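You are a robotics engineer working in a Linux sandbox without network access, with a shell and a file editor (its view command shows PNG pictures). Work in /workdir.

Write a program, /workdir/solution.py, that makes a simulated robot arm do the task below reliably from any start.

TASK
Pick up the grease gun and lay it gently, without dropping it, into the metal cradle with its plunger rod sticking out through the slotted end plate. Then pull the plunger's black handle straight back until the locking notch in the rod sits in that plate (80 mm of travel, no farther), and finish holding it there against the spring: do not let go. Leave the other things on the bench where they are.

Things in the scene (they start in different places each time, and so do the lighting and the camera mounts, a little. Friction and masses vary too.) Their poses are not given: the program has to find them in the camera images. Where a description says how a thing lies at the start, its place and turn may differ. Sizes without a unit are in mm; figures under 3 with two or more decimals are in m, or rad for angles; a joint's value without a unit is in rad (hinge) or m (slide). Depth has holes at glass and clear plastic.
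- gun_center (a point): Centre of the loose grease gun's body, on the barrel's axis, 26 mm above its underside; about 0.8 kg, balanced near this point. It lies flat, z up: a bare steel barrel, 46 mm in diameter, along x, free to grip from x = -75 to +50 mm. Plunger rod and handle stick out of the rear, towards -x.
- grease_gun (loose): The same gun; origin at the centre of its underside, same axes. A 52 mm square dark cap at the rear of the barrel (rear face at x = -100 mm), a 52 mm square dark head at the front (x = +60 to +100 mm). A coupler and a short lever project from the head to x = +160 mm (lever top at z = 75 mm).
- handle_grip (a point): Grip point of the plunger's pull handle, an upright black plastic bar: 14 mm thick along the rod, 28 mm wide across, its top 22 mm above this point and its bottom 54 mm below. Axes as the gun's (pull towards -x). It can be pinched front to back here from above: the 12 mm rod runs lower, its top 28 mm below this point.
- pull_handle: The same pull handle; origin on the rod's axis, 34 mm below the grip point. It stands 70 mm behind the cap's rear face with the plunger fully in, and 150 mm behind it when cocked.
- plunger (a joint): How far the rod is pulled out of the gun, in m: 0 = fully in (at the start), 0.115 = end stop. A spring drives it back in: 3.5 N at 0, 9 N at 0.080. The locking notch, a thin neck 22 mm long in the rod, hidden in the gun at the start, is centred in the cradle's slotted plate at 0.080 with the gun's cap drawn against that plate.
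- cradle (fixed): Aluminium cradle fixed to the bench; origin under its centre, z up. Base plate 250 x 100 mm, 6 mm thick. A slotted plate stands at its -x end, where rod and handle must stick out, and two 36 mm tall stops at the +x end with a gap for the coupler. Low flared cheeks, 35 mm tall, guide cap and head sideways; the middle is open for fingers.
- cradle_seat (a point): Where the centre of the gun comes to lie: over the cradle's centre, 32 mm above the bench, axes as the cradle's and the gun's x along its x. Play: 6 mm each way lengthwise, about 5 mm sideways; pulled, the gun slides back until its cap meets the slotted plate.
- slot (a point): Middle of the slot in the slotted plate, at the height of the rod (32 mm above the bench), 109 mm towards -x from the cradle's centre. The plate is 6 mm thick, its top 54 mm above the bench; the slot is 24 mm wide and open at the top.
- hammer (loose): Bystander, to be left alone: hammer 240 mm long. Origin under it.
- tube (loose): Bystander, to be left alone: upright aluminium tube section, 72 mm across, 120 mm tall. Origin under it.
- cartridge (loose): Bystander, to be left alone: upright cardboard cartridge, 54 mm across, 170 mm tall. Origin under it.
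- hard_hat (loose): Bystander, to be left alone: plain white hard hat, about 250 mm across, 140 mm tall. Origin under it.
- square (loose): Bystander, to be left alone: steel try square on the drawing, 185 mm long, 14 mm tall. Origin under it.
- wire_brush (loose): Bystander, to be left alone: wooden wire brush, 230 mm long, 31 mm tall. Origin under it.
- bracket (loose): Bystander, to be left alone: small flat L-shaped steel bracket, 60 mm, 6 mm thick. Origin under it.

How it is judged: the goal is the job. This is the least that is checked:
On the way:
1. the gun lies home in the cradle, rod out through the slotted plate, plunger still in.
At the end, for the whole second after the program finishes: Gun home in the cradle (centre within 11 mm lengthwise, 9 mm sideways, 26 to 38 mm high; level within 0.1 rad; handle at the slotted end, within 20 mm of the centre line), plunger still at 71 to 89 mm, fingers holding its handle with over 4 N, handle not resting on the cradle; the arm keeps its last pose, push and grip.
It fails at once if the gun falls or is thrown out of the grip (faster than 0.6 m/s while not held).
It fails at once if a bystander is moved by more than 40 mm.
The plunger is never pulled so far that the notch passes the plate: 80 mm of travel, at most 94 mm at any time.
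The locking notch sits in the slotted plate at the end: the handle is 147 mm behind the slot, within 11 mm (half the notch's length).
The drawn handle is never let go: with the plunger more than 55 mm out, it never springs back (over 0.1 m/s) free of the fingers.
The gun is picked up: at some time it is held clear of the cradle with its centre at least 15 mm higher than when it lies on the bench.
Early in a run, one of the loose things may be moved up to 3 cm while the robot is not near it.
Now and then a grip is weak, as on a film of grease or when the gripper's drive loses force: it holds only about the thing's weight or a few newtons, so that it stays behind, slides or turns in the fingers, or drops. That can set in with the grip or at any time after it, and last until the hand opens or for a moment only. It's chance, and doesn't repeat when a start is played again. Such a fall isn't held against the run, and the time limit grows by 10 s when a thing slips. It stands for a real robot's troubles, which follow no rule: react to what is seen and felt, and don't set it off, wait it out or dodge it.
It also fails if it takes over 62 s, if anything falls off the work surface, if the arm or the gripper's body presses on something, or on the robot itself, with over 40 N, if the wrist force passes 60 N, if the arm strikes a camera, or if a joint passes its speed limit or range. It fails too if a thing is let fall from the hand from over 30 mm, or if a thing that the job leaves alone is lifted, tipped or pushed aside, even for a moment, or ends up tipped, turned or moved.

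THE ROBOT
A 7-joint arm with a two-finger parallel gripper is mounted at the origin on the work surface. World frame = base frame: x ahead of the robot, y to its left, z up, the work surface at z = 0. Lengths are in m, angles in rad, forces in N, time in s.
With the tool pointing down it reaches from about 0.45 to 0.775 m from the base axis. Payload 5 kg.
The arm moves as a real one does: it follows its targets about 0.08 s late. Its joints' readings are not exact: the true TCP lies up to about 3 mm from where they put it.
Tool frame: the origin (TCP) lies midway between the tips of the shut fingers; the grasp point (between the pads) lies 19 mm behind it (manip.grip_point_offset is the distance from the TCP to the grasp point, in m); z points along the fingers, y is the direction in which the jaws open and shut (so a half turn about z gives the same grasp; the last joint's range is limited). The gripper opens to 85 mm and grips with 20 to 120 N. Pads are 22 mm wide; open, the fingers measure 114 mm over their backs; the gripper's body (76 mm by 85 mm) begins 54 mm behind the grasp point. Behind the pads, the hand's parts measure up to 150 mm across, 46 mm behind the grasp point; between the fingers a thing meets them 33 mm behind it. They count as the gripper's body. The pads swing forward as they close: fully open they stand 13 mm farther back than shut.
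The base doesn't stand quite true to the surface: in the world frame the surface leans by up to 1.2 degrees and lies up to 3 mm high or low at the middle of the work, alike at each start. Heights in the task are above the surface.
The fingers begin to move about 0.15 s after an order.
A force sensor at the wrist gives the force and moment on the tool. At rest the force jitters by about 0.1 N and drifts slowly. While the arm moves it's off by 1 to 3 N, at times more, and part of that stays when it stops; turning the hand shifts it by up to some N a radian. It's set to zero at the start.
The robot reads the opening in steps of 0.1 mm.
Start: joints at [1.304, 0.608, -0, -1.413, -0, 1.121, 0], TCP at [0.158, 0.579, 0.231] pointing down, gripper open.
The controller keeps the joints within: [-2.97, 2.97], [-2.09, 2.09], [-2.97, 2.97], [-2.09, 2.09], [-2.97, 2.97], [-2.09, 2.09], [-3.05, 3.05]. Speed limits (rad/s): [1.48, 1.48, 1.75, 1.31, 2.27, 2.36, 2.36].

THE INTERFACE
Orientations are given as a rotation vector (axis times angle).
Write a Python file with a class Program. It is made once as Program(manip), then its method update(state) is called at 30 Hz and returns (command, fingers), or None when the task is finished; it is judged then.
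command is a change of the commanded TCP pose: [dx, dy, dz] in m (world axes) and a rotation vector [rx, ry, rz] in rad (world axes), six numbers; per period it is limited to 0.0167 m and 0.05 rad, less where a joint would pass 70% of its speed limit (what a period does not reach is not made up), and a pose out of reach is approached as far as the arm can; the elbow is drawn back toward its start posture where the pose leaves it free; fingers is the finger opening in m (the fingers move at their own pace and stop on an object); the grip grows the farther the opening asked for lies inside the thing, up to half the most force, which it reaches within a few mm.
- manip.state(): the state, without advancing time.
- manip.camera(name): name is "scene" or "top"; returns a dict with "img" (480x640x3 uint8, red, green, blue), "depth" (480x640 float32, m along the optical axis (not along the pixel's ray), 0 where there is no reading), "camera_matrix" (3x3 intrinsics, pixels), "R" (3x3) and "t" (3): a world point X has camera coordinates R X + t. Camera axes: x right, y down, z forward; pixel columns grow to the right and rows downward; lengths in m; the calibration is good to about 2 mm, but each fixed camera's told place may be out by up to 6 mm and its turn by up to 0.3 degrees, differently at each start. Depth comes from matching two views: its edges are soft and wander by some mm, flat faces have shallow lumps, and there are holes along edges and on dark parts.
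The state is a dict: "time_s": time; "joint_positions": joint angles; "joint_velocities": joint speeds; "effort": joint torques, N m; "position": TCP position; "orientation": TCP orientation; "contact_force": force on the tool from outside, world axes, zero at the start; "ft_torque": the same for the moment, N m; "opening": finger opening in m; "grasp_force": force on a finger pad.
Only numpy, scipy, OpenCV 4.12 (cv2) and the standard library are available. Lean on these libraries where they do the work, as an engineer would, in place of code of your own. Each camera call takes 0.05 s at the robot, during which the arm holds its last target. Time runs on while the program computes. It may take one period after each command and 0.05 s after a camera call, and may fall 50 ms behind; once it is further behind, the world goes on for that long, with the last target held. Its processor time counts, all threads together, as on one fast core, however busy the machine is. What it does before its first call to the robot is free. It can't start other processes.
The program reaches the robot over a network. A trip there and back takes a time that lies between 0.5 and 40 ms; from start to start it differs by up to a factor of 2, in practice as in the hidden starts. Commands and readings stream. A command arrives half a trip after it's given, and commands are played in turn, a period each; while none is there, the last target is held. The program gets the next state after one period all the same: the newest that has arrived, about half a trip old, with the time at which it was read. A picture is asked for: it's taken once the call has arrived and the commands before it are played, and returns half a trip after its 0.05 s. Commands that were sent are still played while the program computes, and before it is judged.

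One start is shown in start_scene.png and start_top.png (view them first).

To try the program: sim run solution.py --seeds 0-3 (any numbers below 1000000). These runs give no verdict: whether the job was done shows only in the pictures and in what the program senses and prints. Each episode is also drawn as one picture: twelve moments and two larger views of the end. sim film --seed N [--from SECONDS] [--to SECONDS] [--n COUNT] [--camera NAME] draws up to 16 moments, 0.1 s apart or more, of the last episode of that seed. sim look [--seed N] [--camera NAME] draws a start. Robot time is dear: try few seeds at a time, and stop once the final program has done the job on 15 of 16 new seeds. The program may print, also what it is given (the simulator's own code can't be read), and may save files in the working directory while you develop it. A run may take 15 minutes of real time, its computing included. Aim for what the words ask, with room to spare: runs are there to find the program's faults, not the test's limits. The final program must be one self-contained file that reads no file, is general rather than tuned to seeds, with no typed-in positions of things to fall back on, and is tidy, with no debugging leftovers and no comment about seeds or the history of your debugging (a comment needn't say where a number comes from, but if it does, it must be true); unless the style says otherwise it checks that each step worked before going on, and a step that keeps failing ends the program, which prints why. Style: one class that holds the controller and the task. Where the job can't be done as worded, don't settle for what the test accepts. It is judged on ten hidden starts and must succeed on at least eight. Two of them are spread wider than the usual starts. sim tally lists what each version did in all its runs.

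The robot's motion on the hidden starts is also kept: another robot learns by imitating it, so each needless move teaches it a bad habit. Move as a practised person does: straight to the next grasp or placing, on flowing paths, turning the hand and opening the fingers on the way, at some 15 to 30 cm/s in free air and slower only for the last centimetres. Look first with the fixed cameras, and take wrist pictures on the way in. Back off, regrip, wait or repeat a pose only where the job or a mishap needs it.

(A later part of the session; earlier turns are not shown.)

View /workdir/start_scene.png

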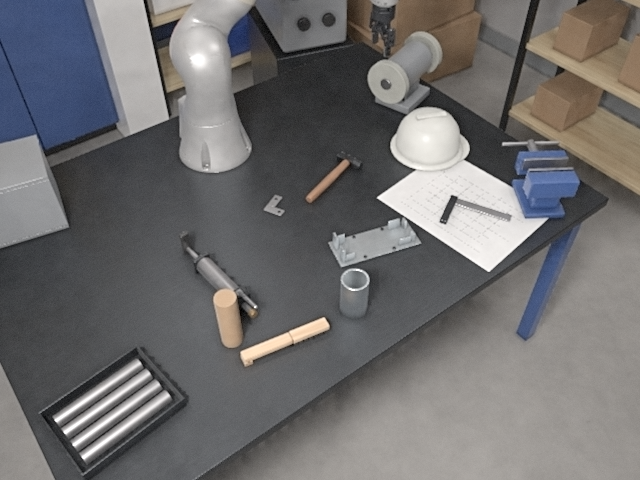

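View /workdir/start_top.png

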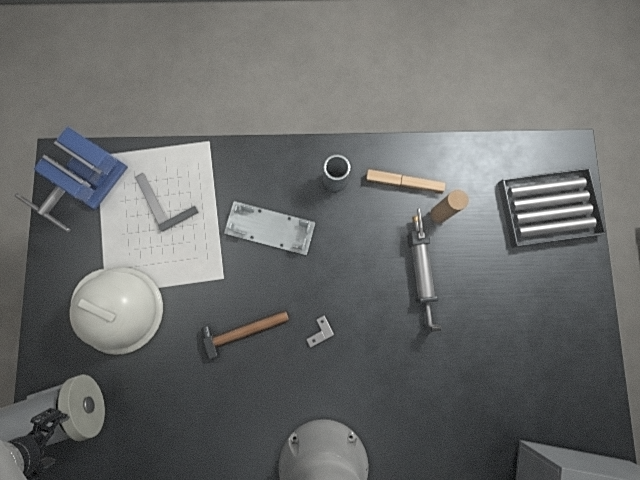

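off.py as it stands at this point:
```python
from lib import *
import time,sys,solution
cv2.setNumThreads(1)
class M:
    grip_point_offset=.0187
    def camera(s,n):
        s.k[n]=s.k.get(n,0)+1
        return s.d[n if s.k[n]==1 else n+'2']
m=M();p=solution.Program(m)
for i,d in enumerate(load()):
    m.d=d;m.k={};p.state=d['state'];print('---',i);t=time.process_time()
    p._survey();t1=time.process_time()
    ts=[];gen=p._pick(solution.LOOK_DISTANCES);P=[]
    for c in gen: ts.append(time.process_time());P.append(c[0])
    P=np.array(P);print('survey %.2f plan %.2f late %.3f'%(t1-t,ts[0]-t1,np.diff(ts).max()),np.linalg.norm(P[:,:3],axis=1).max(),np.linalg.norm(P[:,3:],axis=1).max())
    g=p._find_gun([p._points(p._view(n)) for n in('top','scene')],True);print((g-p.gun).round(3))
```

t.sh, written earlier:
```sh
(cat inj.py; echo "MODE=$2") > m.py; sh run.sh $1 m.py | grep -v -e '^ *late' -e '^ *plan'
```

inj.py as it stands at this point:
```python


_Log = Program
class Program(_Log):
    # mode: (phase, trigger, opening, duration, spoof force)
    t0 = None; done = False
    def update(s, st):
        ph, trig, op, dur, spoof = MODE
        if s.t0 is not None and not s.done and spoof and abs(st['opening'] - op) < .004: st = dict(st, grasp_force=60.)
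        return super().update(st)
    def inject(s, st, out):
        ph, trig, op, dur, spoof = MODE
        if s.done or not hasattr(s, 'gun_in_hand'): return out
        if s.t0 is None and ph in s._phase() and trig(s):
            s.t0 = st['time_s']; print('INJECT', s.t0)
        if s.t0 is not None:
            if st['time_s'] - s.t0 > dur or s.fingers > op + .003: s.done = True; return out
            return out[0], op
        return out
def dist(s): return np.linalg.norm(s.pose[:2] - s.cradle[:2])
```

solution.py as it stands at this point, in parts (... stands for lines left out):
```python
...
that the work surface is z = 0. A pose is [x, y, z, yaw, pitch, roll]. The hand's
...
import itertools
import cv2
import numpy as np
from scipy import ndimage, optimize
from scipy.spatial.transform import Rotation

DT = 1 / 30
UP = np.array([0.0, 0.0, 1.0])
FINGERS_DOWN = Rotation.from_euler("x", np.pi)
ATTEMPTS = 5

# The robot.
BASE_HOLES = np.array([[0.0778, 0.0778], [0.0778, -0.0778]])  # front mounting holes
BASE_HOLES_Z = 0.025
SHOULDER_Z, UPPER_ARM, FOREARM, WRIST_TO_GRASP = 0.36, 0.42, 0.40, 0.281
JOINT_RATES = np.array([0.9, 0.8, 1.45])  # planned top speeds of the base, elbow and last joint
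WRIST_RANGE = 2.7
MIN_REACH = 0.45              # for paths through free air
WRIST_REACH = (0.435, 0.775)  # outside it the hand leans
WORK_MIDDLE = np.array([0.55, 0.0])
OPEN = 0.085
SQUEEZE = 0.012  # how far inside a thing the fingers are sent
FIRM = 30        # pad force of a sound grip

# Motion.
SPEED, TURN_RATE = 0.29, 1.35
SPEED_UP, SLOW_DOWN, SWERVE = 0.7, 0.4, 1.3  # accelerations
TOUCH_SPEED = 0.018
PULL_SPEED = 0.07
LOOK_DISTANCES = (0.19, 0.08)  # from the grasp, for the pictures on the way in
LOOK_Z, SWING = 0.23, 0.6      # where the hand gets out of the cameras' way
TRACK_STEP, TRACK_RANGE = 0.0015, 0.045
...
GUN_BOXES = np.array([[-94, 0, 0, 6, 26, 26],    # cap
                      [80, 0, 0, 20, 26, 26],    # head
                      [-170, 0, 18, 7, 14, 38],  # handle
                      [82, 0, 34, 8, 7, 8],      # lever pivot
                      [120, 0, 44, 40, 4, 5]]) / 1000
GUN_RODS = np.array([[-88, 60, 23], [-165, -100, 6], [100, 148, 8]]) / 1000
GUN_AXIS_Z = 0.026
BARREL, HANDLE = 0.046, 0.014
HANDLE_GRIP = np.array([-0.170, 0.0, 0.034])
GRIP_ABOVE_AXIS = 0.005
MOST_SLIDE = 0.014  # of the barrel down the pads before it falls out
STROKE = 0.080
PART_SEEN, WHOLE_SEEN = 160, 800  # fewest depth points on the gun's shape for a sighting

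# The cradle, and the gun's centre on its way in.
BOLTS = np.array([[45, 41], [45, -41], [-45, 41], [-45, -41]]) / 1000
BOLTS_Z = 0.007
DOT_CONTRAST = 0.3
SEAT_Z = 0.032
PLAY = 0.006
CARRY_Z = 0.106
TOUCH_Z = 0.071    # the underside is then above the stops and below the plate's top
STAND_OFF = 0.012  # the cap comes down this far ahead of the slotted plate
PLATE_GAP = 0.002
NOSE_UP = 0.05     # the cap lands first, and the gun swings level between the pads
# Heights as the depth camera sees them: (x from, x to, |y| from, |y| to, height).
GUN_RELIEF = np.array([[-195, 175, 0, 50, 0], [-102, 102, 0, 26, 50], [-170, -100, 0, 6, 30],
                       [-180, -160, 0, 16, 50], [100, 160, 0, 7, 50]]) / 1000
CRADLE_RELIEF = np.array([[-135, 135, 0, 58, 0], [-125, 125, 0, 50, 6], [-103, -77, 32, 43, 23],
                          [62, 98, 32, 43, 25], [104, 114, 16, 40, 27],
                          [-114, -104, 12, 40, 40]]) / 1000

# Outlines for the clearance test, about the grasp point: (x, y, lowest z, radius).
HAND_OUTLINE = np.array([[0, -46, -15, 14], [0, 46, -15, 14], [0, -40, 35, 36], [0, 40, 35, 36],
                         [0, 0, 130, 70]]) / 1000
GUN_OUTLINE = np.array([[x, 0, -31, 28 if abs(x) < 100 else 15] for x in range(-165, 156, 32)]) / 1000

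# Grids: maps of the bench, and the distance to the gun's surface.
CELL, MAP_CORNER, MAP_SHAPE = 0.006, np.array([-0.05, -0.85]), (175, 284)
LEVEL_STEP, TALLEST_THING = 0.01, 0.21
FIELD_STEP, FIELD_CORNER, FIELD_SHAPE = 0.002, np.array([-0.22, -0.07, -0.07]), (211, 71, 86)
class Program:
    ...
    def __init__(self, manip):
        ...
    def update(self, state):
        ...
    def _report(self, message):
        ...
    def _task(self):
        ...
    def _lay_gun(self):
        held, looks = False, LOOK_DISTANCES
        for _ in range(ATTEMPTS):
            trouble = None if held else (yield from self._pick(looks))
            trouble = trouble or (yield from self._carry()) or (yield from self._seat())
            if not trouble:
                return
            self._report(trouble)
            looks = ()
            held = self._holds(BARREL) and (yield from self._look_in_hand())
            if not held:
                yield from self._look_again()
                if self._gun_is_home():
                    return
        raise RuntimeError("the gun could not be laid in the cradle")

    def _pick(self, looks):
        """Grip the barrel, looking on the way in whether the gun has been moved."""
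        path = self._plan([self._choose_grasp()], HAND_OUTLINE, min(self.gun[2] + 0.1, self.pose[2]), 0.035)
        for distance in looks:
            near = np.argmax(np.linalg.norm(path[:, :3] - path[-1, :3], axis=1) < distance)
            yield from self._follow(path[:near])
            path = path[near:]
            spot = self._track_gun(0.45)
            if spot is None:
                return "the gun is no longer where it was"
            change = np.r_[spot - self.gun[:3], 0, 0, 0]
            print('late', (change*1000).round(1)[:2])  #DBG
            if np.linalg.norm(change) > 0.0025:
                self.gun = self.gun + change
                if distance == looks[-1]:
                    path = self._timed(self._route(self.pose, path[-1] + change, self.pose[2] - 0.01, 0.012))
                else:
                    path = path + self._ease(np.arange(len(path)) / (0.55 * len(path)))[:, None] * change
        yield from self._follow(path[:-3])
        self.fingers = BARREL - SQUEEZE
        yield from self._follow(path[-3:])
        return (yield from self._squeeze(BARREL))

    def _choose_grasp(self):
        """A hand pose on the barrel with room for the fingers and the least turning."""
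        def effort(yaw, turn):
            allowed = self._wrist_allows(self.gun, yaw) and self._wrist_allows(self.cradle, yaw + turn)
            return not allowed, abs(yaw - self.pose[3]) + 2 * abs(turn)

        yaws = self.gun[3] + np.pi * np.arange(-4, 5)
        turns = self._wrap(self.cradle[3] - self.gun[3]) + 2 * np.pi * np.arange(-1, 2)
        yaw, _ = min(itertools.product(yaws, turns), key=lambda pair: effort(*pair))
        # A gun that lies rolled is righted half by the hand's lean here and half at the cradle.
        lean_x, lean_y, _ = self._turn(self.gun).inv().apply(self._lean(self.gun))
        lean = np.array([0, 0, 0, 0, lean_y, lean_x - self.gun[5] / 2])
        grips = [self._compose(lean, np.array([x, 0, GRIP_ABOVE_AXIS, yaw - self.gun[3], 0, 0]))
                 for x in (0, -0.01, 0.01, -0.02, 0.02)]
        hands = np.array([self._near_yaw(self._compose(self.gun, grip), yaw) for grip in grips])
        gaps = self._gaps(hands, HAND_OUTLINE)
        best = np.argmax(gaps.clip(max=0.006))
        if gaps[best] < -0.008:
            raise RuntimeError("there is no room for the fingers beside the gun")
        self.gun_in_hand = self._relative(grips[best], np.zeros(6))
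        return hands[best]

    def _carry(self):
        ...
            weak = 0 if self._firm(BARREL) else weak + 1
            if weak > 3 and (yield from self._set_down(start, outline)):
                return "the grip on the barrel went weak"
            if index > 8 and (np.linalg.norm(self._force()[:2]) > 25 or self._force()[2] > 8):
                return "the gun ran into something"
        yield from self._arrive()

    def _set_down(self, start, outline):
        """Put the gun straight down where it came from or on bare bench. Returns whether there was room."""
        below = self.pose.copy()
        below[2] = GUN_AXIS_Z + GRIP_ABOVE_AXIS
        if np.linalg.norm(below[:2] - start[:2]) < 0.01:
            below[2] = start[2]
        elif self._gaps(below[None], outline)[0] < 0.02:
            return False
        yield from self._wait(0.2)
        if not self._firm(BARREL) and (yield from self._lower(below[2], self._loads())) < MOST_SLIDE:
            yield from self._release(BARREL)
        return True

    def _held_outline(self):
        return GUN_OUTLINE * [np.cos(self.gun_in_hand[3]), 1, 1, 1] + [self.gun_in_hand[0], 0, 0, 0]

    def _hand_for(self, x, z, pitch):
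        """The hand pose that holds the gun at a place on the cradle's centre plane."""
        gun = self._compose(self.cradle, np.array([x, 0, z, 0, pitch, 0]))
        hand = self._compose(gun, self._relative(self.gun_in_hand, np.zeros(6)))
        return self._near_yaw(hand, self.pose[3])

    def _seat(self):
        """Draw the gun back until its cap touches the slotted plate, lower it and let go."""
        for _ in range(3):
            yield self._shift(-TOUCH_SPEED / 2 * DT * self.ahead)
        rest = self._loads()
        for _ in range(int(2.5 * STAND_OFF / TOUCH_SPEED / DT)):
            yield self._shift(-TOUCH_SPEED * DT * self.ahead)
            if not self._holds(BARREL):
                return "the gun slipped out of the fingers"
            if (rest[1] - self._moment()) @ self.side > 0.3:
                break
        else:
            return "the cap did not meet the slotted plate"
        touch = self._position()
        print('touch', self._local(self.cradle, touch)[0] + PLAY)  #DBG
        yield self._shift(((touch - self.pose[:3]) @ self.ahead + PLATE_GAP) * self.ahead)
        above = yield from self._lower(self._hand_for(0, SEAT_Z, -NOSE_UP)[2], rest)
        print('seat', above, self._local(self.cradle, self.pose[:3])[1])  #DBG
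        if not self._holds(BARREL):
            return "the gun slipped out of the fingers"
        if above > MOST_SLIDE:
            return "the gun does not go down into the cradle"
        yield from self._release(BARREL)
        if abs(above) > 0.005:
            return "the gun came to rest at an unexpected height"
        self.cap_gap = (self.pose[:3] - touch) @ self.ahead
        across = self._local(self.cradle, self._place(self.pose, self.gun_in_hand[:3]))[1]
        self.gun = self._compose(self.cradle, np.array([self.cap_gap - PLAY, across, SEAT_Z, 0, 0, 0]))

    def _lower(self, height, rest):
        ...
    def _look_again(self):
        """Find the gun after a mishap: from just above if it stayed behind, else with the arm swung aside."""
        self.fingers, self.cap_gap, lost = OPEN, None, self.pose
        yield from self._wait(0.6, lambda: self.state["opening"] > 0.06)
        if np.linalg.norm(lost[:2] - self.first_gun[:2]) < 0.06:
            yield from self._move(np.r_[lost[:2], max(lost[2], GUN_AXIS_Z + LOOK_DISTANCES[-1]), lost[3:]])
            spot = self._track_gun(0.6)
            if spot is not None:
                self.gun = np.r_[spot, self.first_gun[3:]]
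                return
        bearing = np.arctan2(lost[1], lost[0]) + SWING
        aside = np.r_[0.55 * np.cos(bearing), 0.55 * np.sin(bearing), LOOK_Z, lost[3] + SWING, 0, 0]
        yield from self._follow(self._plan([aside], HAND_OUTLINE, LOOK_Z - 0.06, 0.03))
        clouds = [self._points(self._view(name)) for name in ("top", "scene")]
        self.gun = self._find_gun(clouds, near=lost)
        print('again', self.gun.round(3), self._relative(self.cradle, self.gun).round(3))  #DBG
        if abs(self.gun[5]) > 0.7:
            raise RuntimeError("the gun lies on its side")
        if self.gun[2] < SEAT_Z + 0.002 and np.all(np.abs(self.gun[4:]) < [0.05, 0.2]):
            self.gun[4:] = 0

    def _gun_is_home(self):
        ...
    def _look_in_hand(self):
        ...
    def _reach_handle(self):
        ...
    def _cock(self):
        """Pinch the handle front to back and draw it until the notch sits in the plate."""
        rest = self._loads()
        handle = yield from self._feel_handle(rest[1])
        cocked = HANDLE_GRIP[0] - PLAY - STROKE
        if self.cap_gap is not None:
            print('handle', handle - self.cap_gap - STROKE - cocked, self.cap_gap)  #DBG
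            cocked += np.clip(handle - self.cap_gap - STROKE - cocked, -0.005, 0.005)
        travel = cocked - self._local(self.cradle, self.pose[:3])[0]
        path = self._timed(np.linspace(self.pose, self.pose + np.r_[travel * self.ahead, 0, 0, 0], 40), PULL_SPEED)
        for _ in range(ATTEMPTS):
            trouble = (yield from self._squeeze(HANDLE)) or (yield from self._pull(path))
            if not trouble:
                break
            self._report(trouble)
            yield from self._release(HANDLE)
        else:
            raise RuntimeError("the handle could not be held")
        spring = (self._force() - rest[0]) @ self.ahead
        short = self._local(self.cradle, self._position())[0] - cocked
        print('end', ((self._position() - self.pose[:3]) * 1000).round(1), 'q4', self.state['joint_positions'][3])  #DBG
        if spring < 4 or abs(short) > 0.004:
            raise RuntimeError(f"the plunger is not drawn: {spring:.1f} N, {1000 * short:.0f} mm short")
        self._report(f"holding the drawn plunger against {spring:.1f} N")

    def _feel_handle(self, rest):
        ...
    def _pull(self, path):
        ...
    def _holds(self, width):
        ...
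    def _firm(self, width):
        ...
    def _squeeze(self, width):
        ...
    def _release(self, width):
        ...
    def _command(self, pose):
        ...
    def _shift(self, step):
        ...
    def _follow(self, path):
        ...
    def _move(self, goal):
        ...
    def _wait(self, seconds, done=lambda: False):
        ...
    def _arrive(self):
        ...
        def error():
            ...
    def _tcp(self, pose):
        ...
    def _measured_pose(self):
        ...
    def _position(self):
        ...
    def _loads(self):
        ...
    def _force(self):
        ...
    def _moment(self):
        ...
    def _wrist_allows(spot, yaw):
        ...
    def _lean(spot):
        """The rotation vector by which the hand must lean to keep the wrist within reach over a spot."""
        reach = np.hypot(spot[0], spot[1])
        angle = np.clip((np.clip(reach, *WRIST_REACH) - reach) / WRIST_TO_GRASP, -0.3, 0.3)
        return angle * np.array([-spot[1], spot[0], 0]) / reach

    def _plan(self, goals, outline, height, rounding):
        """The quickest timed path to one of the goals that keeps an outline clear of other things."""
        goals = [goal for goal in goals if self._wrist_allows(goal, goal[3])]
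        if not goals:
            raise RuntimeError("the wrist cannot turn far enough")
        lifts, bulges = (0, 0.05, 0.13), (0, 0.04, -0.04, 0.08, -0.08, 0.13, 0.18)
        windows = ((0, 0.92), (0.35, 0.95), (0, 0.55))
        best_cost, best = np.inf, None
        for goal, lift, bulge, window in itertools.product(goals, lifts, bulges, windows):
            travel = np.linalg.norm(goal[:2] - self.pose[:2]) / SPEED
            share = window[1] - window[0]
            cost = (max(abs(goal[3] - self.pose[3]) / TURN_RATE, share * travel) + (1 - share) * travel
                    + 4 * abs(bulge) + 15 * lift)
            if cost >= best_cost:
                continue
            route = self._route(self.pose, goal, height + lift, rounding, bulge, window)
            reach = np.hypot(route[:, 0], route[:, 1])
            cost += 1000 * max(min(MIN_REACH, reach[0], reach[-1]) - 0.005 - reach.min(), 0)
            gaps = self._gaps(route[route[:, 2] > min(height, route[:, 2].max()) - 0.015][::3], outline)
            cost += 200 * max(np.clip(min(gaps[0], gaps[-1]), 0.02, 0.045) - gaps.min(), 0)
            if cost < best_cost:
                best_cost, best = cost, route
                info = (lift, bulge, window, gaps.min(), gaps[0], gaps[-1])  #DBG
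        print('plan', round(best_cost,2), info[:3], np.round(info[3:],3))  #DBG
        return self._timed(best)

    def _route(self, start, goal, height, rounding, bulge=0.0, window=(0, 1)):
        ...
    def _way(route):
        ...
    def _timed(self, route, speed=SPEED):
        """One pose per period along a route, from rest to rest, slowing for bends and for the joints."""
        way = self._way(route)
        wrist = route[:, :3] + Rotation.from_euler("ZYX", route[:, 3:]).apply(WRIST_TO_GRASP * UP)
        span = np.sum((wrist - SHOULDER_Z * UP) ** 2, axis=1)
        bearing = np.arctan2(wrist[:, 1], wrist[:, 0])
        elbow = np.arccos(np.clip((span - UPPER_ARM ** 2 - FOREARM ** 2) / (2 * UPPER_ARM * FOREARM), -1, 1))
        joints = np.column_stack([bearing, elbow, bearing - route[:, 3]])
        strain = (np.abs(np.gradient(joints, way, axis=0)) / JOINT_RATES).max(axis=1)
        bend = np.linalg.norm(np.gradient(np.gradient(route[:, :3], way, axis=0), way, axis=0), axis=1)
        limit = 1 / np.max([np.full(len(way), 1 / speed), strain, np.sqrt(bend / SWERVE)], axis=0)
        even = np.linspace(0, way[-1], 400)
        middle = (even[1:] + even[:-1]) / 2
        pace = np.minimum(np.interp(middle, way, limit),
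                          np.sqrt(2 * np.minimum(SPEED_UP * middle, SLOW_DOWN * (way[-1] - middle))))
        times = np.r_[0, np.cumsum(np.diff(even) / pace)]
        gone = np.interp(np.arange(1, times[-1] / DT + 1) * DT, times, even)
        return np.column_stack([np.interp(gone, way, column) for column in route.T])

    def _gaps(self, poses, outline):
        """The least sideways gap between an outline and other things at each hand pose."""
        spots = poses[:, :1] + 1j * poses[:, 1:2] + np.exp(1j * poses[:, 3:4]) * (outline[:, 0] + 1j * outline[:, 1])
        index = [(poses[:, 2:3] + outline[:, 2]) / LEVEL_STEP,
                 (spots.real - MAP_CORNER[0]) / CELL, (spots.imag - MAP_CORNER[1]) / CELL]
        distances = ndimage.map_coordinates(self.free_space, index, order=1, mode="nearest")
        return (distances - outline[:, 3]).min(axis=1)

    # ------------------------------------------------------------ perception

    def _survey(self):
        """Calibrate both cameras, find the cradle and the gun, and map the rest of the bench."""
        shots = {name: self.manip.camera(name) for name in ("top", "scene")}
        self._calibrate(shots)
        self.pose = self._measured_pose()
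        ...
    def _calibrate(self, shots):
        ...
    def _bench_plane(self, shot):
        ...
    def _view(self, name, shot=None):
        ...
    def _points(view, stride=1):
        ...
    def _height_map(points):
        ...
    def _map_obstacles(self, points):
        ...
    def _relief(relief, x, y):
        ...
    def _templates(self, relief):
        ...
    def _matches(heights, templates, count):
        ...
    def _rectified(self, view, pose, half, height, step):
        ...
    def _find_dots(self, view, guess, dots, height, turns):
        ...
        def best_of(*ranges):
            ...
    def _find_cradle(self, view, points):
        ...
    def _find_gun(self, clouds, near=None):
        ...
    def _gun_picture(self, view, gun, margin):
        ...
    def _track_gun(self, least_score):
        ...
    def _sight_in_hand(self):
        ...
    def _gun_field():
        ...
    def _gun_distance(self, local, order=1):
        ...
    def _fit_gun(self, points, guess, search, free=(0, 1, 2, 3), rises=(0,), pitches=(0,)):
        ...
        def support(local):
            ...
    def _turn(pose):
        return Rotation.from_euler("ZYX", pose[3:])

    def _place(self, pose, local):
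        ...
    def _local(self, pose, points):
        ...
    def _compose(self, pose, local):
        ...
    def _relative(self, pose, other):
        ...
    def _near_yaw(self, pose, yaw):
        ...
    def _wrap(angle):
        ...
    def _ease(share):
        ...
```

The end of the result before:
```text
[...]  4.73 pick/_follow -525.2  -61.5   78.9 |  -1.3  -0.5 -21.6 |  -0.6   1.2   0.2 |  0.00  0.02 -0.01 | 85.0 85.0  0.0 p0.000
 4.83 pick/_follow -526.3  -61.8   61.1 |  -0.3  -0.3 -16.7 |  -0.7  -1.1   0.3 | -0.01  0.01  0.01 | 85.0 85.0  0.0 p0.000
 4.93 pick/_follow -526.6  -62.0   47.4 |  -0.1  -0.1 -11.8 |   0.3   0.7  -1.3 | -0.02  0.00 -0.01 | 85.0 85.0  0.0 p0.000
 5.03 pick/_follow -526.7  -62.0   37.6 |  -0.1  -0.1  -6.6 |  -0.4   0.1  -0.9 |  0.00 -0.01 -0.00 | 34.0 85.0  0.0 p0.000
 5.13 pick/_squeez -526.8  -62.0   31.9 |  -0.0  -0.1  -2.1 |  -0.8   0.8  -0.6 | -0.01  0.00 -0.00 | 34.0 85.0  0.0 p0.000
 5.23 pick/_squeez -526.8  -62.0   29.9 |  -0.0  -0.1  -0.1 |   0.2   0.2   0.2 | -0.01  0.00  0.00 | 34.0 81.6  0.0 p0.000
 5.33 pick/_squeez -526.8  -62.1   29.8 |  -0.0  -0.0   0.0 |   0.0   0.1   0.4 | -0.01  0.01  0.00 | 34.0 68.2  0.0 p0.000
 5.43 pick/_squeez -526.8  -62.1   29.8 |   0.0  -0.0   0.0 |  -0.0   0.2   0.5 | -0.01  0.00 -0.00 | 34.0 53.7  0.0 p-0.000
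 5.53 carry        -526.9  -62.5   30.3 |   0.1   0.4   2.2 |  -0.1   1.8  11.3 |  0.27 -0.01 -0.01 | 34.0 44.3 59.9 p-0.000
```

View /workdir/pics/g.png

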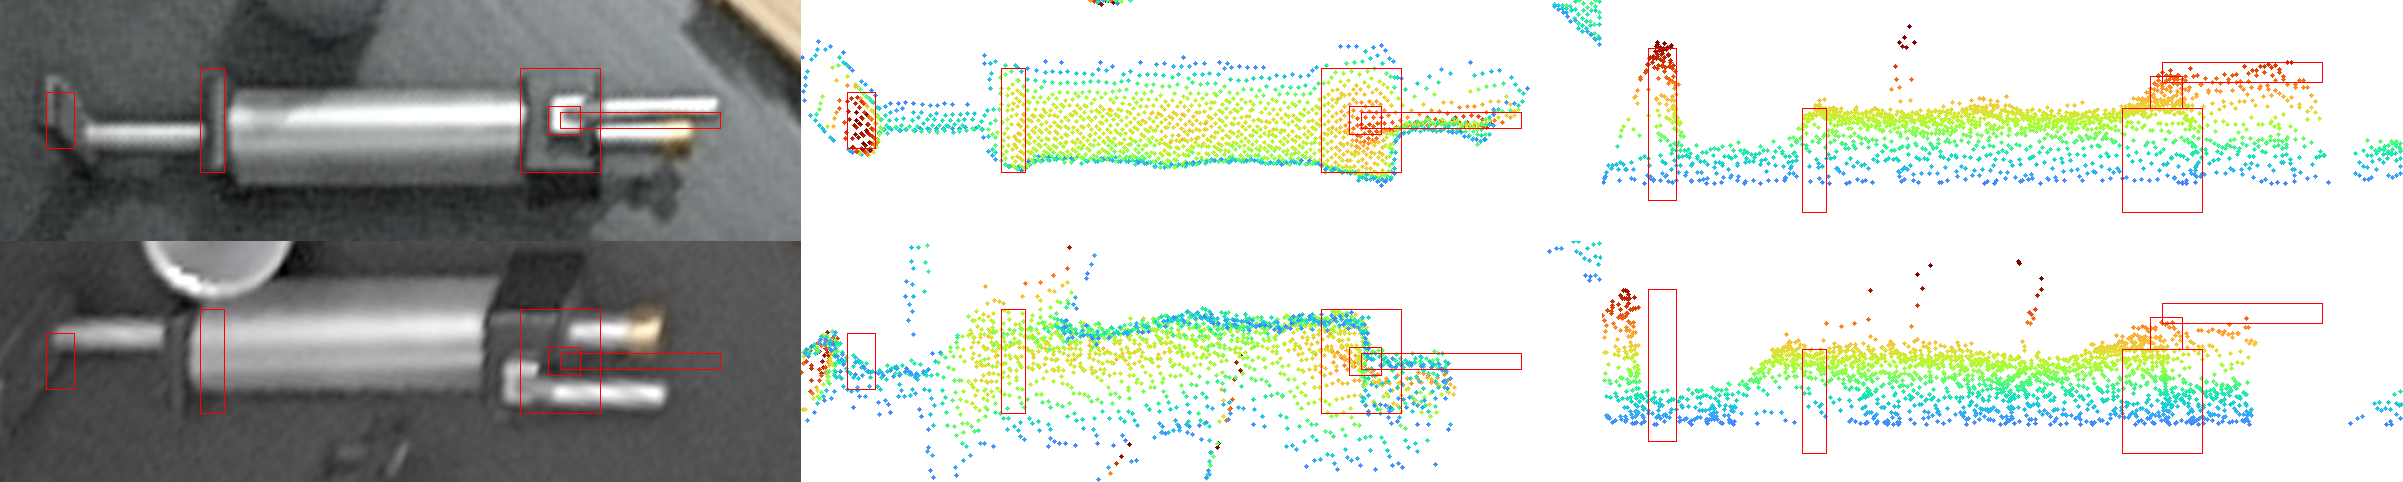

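```bash
cd /workdir; cp solution.py v3_backup.py; python3 - <<'E'
s=open('solution.py').read()
def rep(a,b):
    global s
    assert s.count(a)==1,a
    s=s.replace(a,b)
def between(a,b,new):
    global s
    i=s.index(a);j=s.index(b,i);s=s[:i]+new+s[j:]
rep("            trouble = trouble or (yield from self._carry()) or (yield from self._seat())\n",
"""            if not trouble and abs(self.gun[5]) > ON_ITS_SIDE:
                trouble = yield from self._tip_upright()
            trouble = trouble or (yield from self._carry()) or (yield from self._seat())
""")
between("            change = np.r_[spot - self.gun[:3]","                if distance == looks[-1]","""            print('late', ((spot - self.gun[:3])*1000).round(1)[:2])  #DBG
            if np.linalg.norm(spot - self.gun[:3]) > 0.0025:
                self.gun = np.r_[spot, self.gun[3:]]
                change = self._choose_grasp() - path[-1]
""")
between("        # A gun that lies rolled","    def _set_down",'''        # A gun that lies rolled is righted partly by the hand's lean here and partly where it is put down.
        lean_x, lean_y, _ = self._turn(self.gun * [0, 0, 0, 1, 0, 0]).inv().apply(self._lean(self.gun))
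        level = np.r_[self.gun[:4], self.gun[4] + lean_y, 0]
        rolls = np.clip(lean_x + self.gun[5] / 2 + np.array([0, -0.18, 0.18]), -MOST_LEAN, MOST_LEAN)
        grips = [np.array([x, 0, GRIP_ABOVE_AXIS, yaw - self.gun[3], 0, 0]) for x in GRIP_PLACES]
        hands = np.array([self._near_yaw(self._compose(level + [0, 0, 0, 0, 0, roll], grip), yaw)
                          for roll in rolls for grip in grips])
        gaps = np.where(self._wrist_reach(hands) > LEAST_REACH, self._gaps(hands, HAND_OUTLINE), -np.inf)
        best = np.argmax(gaps.clip(max=0.01))
        print('grasp', best, gaps[best].round(3))  #DBG
        if gaps[best] < -0.008:
            raise RuntimeError("the hand cannot get at the barrel")
        self.gun_in_hand = self._relative(hands[best], self.gun)
        return hands[best]

    def _carry(self):
        """Bring the gun over the cradle, its cap a little ahead of the slotted plate."""
        goal = self._hand_for(self._in_cradle(STAND_OFF - PLAY, TOUCH_Z))
        goals = [goal + [0, 0, 0, turn, 0, 0] for turn in (0, -2 * np.pi, 2 * np.pi)]
        height = max(goal[2] + CARRY_Z - TOUCH_Z, self.gun[2] + 0.055)
        path = self._plan(goals, self._held_outline(), height, 0.022)
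        level = np.flatnonzero(path[:, 2] > height - 0.003)[4:]
        look = next((index for index in level if np.linalg.norm(path[index, :2] - goal[:2]) < 0.27), None)
        return (yield from self._convey(path, look))

    def _convey(self, path, look=None):
        """Follow a path with the gun, minding the grip, and checking at one step how the gun hangs."""
        start, weak = self.pose, 0
        for index, pose in enumerate(path):
            if index == look and abs(self._sight_in_hand()[4] - self.gun_in_hand[4]) > 0.17:
                return "the gun has turned in the fingers"
            yield self._command(pose)
            if not self._holds(BARREL):
                return "the gun slipped out of the fingers"
            weak = 0 if self._firm(BARREL) else weak + 1
            if weak > 3 and (yield from self._set_down(start)):
                return "the grip on the barrel went weak"
            if index > 8 and (np.linalg.norm(self._force()[:2]) > 25 or self._force()[2] > 8):
                return "the gun ran into something"
        yield from self._arrive()

    def _tip_upright(self):
        """Stand a gun that lay on its side on an edge, from which it tips upright as it is let go."""
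        above, roll = 0.02, np.copysign(EDGE_ROLL, self.gun[5])
        spot = np.r_[self.first_gun[:2], GUN_AXIS_Z * (np.cos(EDGE_ROLL) + np.sin(EDGE_ROLL)) + above]
        hands = np.array([self._hand_for(np.r_[spot, yaw, 0, roll]) for yaw in np.radians(np.arange(0, 360, 20))])
        reach, outline = self._wrist_reach(hands), self._held_outline()
        clear = self._gaps(hands - [0, 0, above, 0, 0, 0], outline) > 0.025
        goals = hands[clear & (reach > np.hypot(*spot[:2]) - 0.02) & (reach < WRIST_REACH[1])]
        trouble = yield from self._convey(self._plan(goals, outline, max(CARRY_Z, self.gun[2] + 0.055) + 0.02, 0.022))
        if trouble:
            return trouble
        yield from self._wait(0.2)
        yield from self._lower(self.pose[2] - above, self._loads())
        yield from self._release(BARREL)
        yield from self._move(np.r_[self._place(self.pose, 0.07 * UP), self.pose[3:]])
        return "the gun lay on its side and has been tipped back"

''')
rep("def _set_down(self, start, outline)","def _set_down(self, start)")
rep("self._gaps(below[None], outline)[0]","self._gaps(below[None], self._held_outline())[0]")
between("    def _held_outline","    def _seat(self",'''    def _held_outline(self):
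        gun = np.c_[self._place(self.gun_in_hand, GUN_OUTLINE[:, :3]), GUN_OUTLINE[:, 3:]]
        return np.vstack([HAND_OUTLINE, gun])

    def _in_cradle(self, x, z):
        """The gun's pose, nose up, at a place on the cradle's centre plane."""
        return self._compose(self.cradle, np.array([x, 0, z, 0, -NOSE_UP, 0]))

    def _hand_for(self, gun):
        """The hand pose that gives the held gun a pose."""
        return self._near_yaw(self._compose(gun, self._relative(self.gun_in_hand, np.zeros(6))), self.pose[3])

''')
rep("self._hand_for(0, SEAT_Z, -NOSE_UP)[2]","self._hand_for(self._in_cradle(0, SEAT_Z))[2]")
between("# Outlines for the clearance","# Grids",'''# Outlines for the clearance test, as upright cylinders: (x, y, z, depth below that point, radius).
HAND_OUTLINE = np.array([[0, -45, 0, 15, 13], [0, 45, 0, 15, 13], [0, -56, 46, 20, 20], [0, 56, 46, 20, 20],
                         [0, 0, 60, 6, 50], [0, 0, 140, 10, 70], [0, 0, 220, 50, 70]]) / 1000
GUN_OUTLINE = np.array([[x, 0, 0, 26, 28 if abs(x) < 100 else 15] for x in range(-165, 156, 32)]
                       + [[-170, 0, 45, 15, 15], [150, 0, 45, 10, 10]]) / 1000

''')
between("        spots = poses[:, :1] + 1j","    # ------------------------------------------------------------ perception",'''        x, y, z = (self._turn(poses).as_matrix() @ outline[:, :3].T + poses[:, :3, None]).swapaxes(0, 1)
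        index = [(z - outline[:, 3]) / LEVEL_STEP, (x - MAP_CORNER[0]) / CELL, (y - MAP_CORNER[1]) / CELL]
        distances = ndimage.map_coordinates(self.free_space, index, order=1, mode="nearest")
        return (distances - outline[:, 4]).min(axis=1)

    def _wrists(self, poses):
        return poses[:, :3] + self._turn(poses).apply(WRIST_TO_GRASP * UP)

    def _wrist_reach(self, poses):
        return np.linalg.norm(self._wrists(poses)[:, :2], axis=1)

''')
rep('Rotation.from_euler("ZYX", pose[3:])','Rotation.from_euler("ZYX", pose[..., 3:])')
rep('wrist = route[:, :3] + Rotation.from_euler("ZYX", route[:, 3:]).apply(WRIST_TO_GRASP * UP)','wrist = self._wrists(route)')
rep("reach = np.hypot(route[:, 0], route[:, 1])","reach = self._wrist_reach(route)")
rep('raise RuntimeError("the wrist cannot turn far enough")','raise RuntimeError("no suitable pose is within the arm\'s range")')
rep("""        if abs(self.gun[5]) > 0.7:
            raise RuntimeError("the gun lies on its side")
        if self.gun[2] < SEAT_Z + 0.002 and np.all(np.abs(self.gun[4:]) < [0.05, 0.2]):
            self.gun[4:] = 0
""","""        flat = np.array([0, np.round(self.gun[5] / (np.pi / 2)) * np.pi / 2])
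        if self.gun[2] < SEAT_Z + 0.002 and np.all(np.abs(self.gun[4:] - flat) < [0.05, 0.2]):
            self.gun[4:] = flat
""")
rep("""        self.fingers, self.cap_gap, lost = OPEN, None, self.pose
        yield from self._wait(0.6, lambda: self.state["opening"] > 0.06)
        if np.linalg.norm(lost[:2] - self.first_gun[:2]) < 0.06:
""","""        self.fingers, self.cap_gap = OPEN, None
        yield self._shift(np.clip(self._position()[2] + 0.005 - self.pose[2], 0, 0.016) * UP)
        yield from self._wait(0.6, lambda: self.state["opening"] > 0.06)
        lost = self.pose
        if np.linalg.norm(lost[:2] - self.first_gun[:2]) < 0.07 and abs(self.gun[5]) < ON_ITS_SIDE:
""")
rep("-0.005, 0.005)","-0.007, 0.007)")
rep("MIN_REACH = 0.45              # for paths through free air\nWRIST_REACH = (0.435, 0.775)  # outside it the hand leans\n",
"""LEAST_REACH = 0.415           # of the wrist from the base axis, with the elbow at its stop
PATH_REACH = 0.45             # kept on paths through free air
WRIST_REACH = (0.435, 0.775)  # outside it the hand leans
MOST_LEAN = 0.33
""")
s=s.replace("MIN_REACH","PATH_REACH").replace("WRIST_TO_GRASP, -0.3, 0.3)","WRIST_TO_GRASP, -MOST_LEAN, MOST_LEAN)")
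rep("GRIP_ABOVE_AXIS = 0.005\n","GRIP_ABOVE_AXIS = 0.005\nGRIP_PLACES = (0, -0.012, 0.012, -0.024, 0.024, -0.036, 0.036)  # along the barrel, the best first\nON_ITS_SIDE, EDGE_ROLL = 0.7, 0.58  # rolls: beyond the tipping point, and safely short of it\n")
rep("ATTEMPTS = 5","ATTEMPTS = 5")
open('solution.py','w').write(s)
s=open('inj.py').read()
s=s.replace("abs(st['opening'] - op) < .004","st['contact_force'][2] < -3").replace("if st['time_s'] - s.t0 > dur or","if st['time_s'] - s.t0 > dur or (spoof and dur < 1 and op > .047 and st['time_s'] - s.t0 > .1) or")
open('inj.py','w').write(s)
E
OMP_NUM_THREADS=1 OPENBLAS_NUM_THREADS=1 python3 off.py 2>&1| grep -e grasp -e plan -e Err -e line
sh t.sh 14 "('carry', lambda s: dist(s)<.11, .05, .3, True)"
sh t.sh 19 "('carry', lambda s: dist(s)<.2, .05, .3, True)"
```

```text
grasp 0 0.06
plan 3.69 (0, 0.08, (0, 0.92)) [0.093 0.53  0.093]
survey 1.48 plan 0.05 late 0.015 0.009666516725192283 0.005584209367495279
  File "/workdir/off.py", line 16, in <module>
  File "/workdir/solution.py", line 761, in _find_gun
TypeError: 'bool' object is not subscriptable
seed 14: ran (35.55 s, 1.2 s of it while the program computed)
  peaks : {'wrist_N': 25.5, 'joint_speed': 0.64}
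    fits [1265, 1052, 582, 583, 557, 535]
    grasp 0 0.107
    LOG 6147
    grasp 0 0.087
    sight [-7.000e-03 -1.000e-03 -0.000e+00 -6.224e+00 -1.300e-02  1.000e-03] 601
    INJECT 7.5083
    7.7 s: the gun slipped out of the fingers
    fits [2071, 2295, 2189, 1829, 1866, 1871, 707, 707, 707, 680, 680, 680, 236, 320, 238, 269, 259, 268]
    again [ 0.567  0.077  0.025  1.438 -0.002 -1.665] [-0.016  0.118  0.025 -0.387 -0.002 -1.665]
    grasp 0 0.056
    18.2 s: the gun lay on its side and has been tipped back
    fits [2198, 2079, 2051, 1955, 1920, 1950, 955, 949, 963, 1111, 1065, 1068, 578, 580, 578, 592, 603, 606]
    again [ 5.59e-01 -2.66e-01  2.50e-02  1.76e+00  1.00e-03  4.80e-02] [-0.345  0.212  0.025 -0.065  0.001  0.048]
    grasp 0 0.106
    sight [ 0.011 -0.007 -0.002 -0.043 -0.018 -0.001] 647
    touch 0.0007
    seat -0.0014 0.0001
    handle 0.0006 0.0027
    end [-0.3  0.7 -0.1] q4 -0.8491
    34.2 s: holding the drawn plunger against 8.7 N
1 run
seed 19: ran (37.6 s, 1.23 s of it while the program computed)
  peaks : {'wrist_N': 23.05, 'joint_speed': 0.7}
    fits [1427, 1146, 497, 533, 518, 510]
    grasp 0 0.128
    LOG 2932
    grasp 0 0.119
    sight [ 6.000e-03 -8.000e-03  2.000e-03 -6.253e+00 -3.000e-03  1.000e-03] 503
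    INJECT 7.5917
    7.8 s: the gun slipped out of the fingers
    fits [2071, 2114, 2320, 1825, 1885, 1827, 822, 823, 822, 811, 807, 811, 703, 717, 657, 947, 828, 968]
    again [0.552 0.066 0.025 1.119 0.    1.633] [-0.154 -0.123  0.025 -0.176  0.     1.633]
    grasp 0 0.041
    resync [ 0.0033  0.0092 -0.0003 -0.0397  0.0202 -0.023 ]
    20.4 s: the gun lay on its side and has been tipped back
    fits [2025, 1815, 1835, 1734, 1759, 1772, 709, 667, 680, 716, 730, 751, 571, 590, 698, 596, 552, 595]
    again [ 3.700e-01 -3.980e-01  2.600e-02  3.122e+00 -1.000e-03 -1.280e-01] [-6.500e-01 -7.400e-02  2.600e-02  1.827e+00 -1.000e-03 -1.280e-01]
    grasp 0 0.121
    sight [ 3.000e-03 -6.000e-03  1.000e-03 -6.254e+00 -2.500e-02  1.000e-03] 478
    touch -0.0011
    seat 0.0013 -0.0013
    handle 0.0006 0.0032
    end [0.3 0.5 0.4] q4 -2.0412
    36.3 s: holding the drawn plunger against 9.8 N
1 run
```

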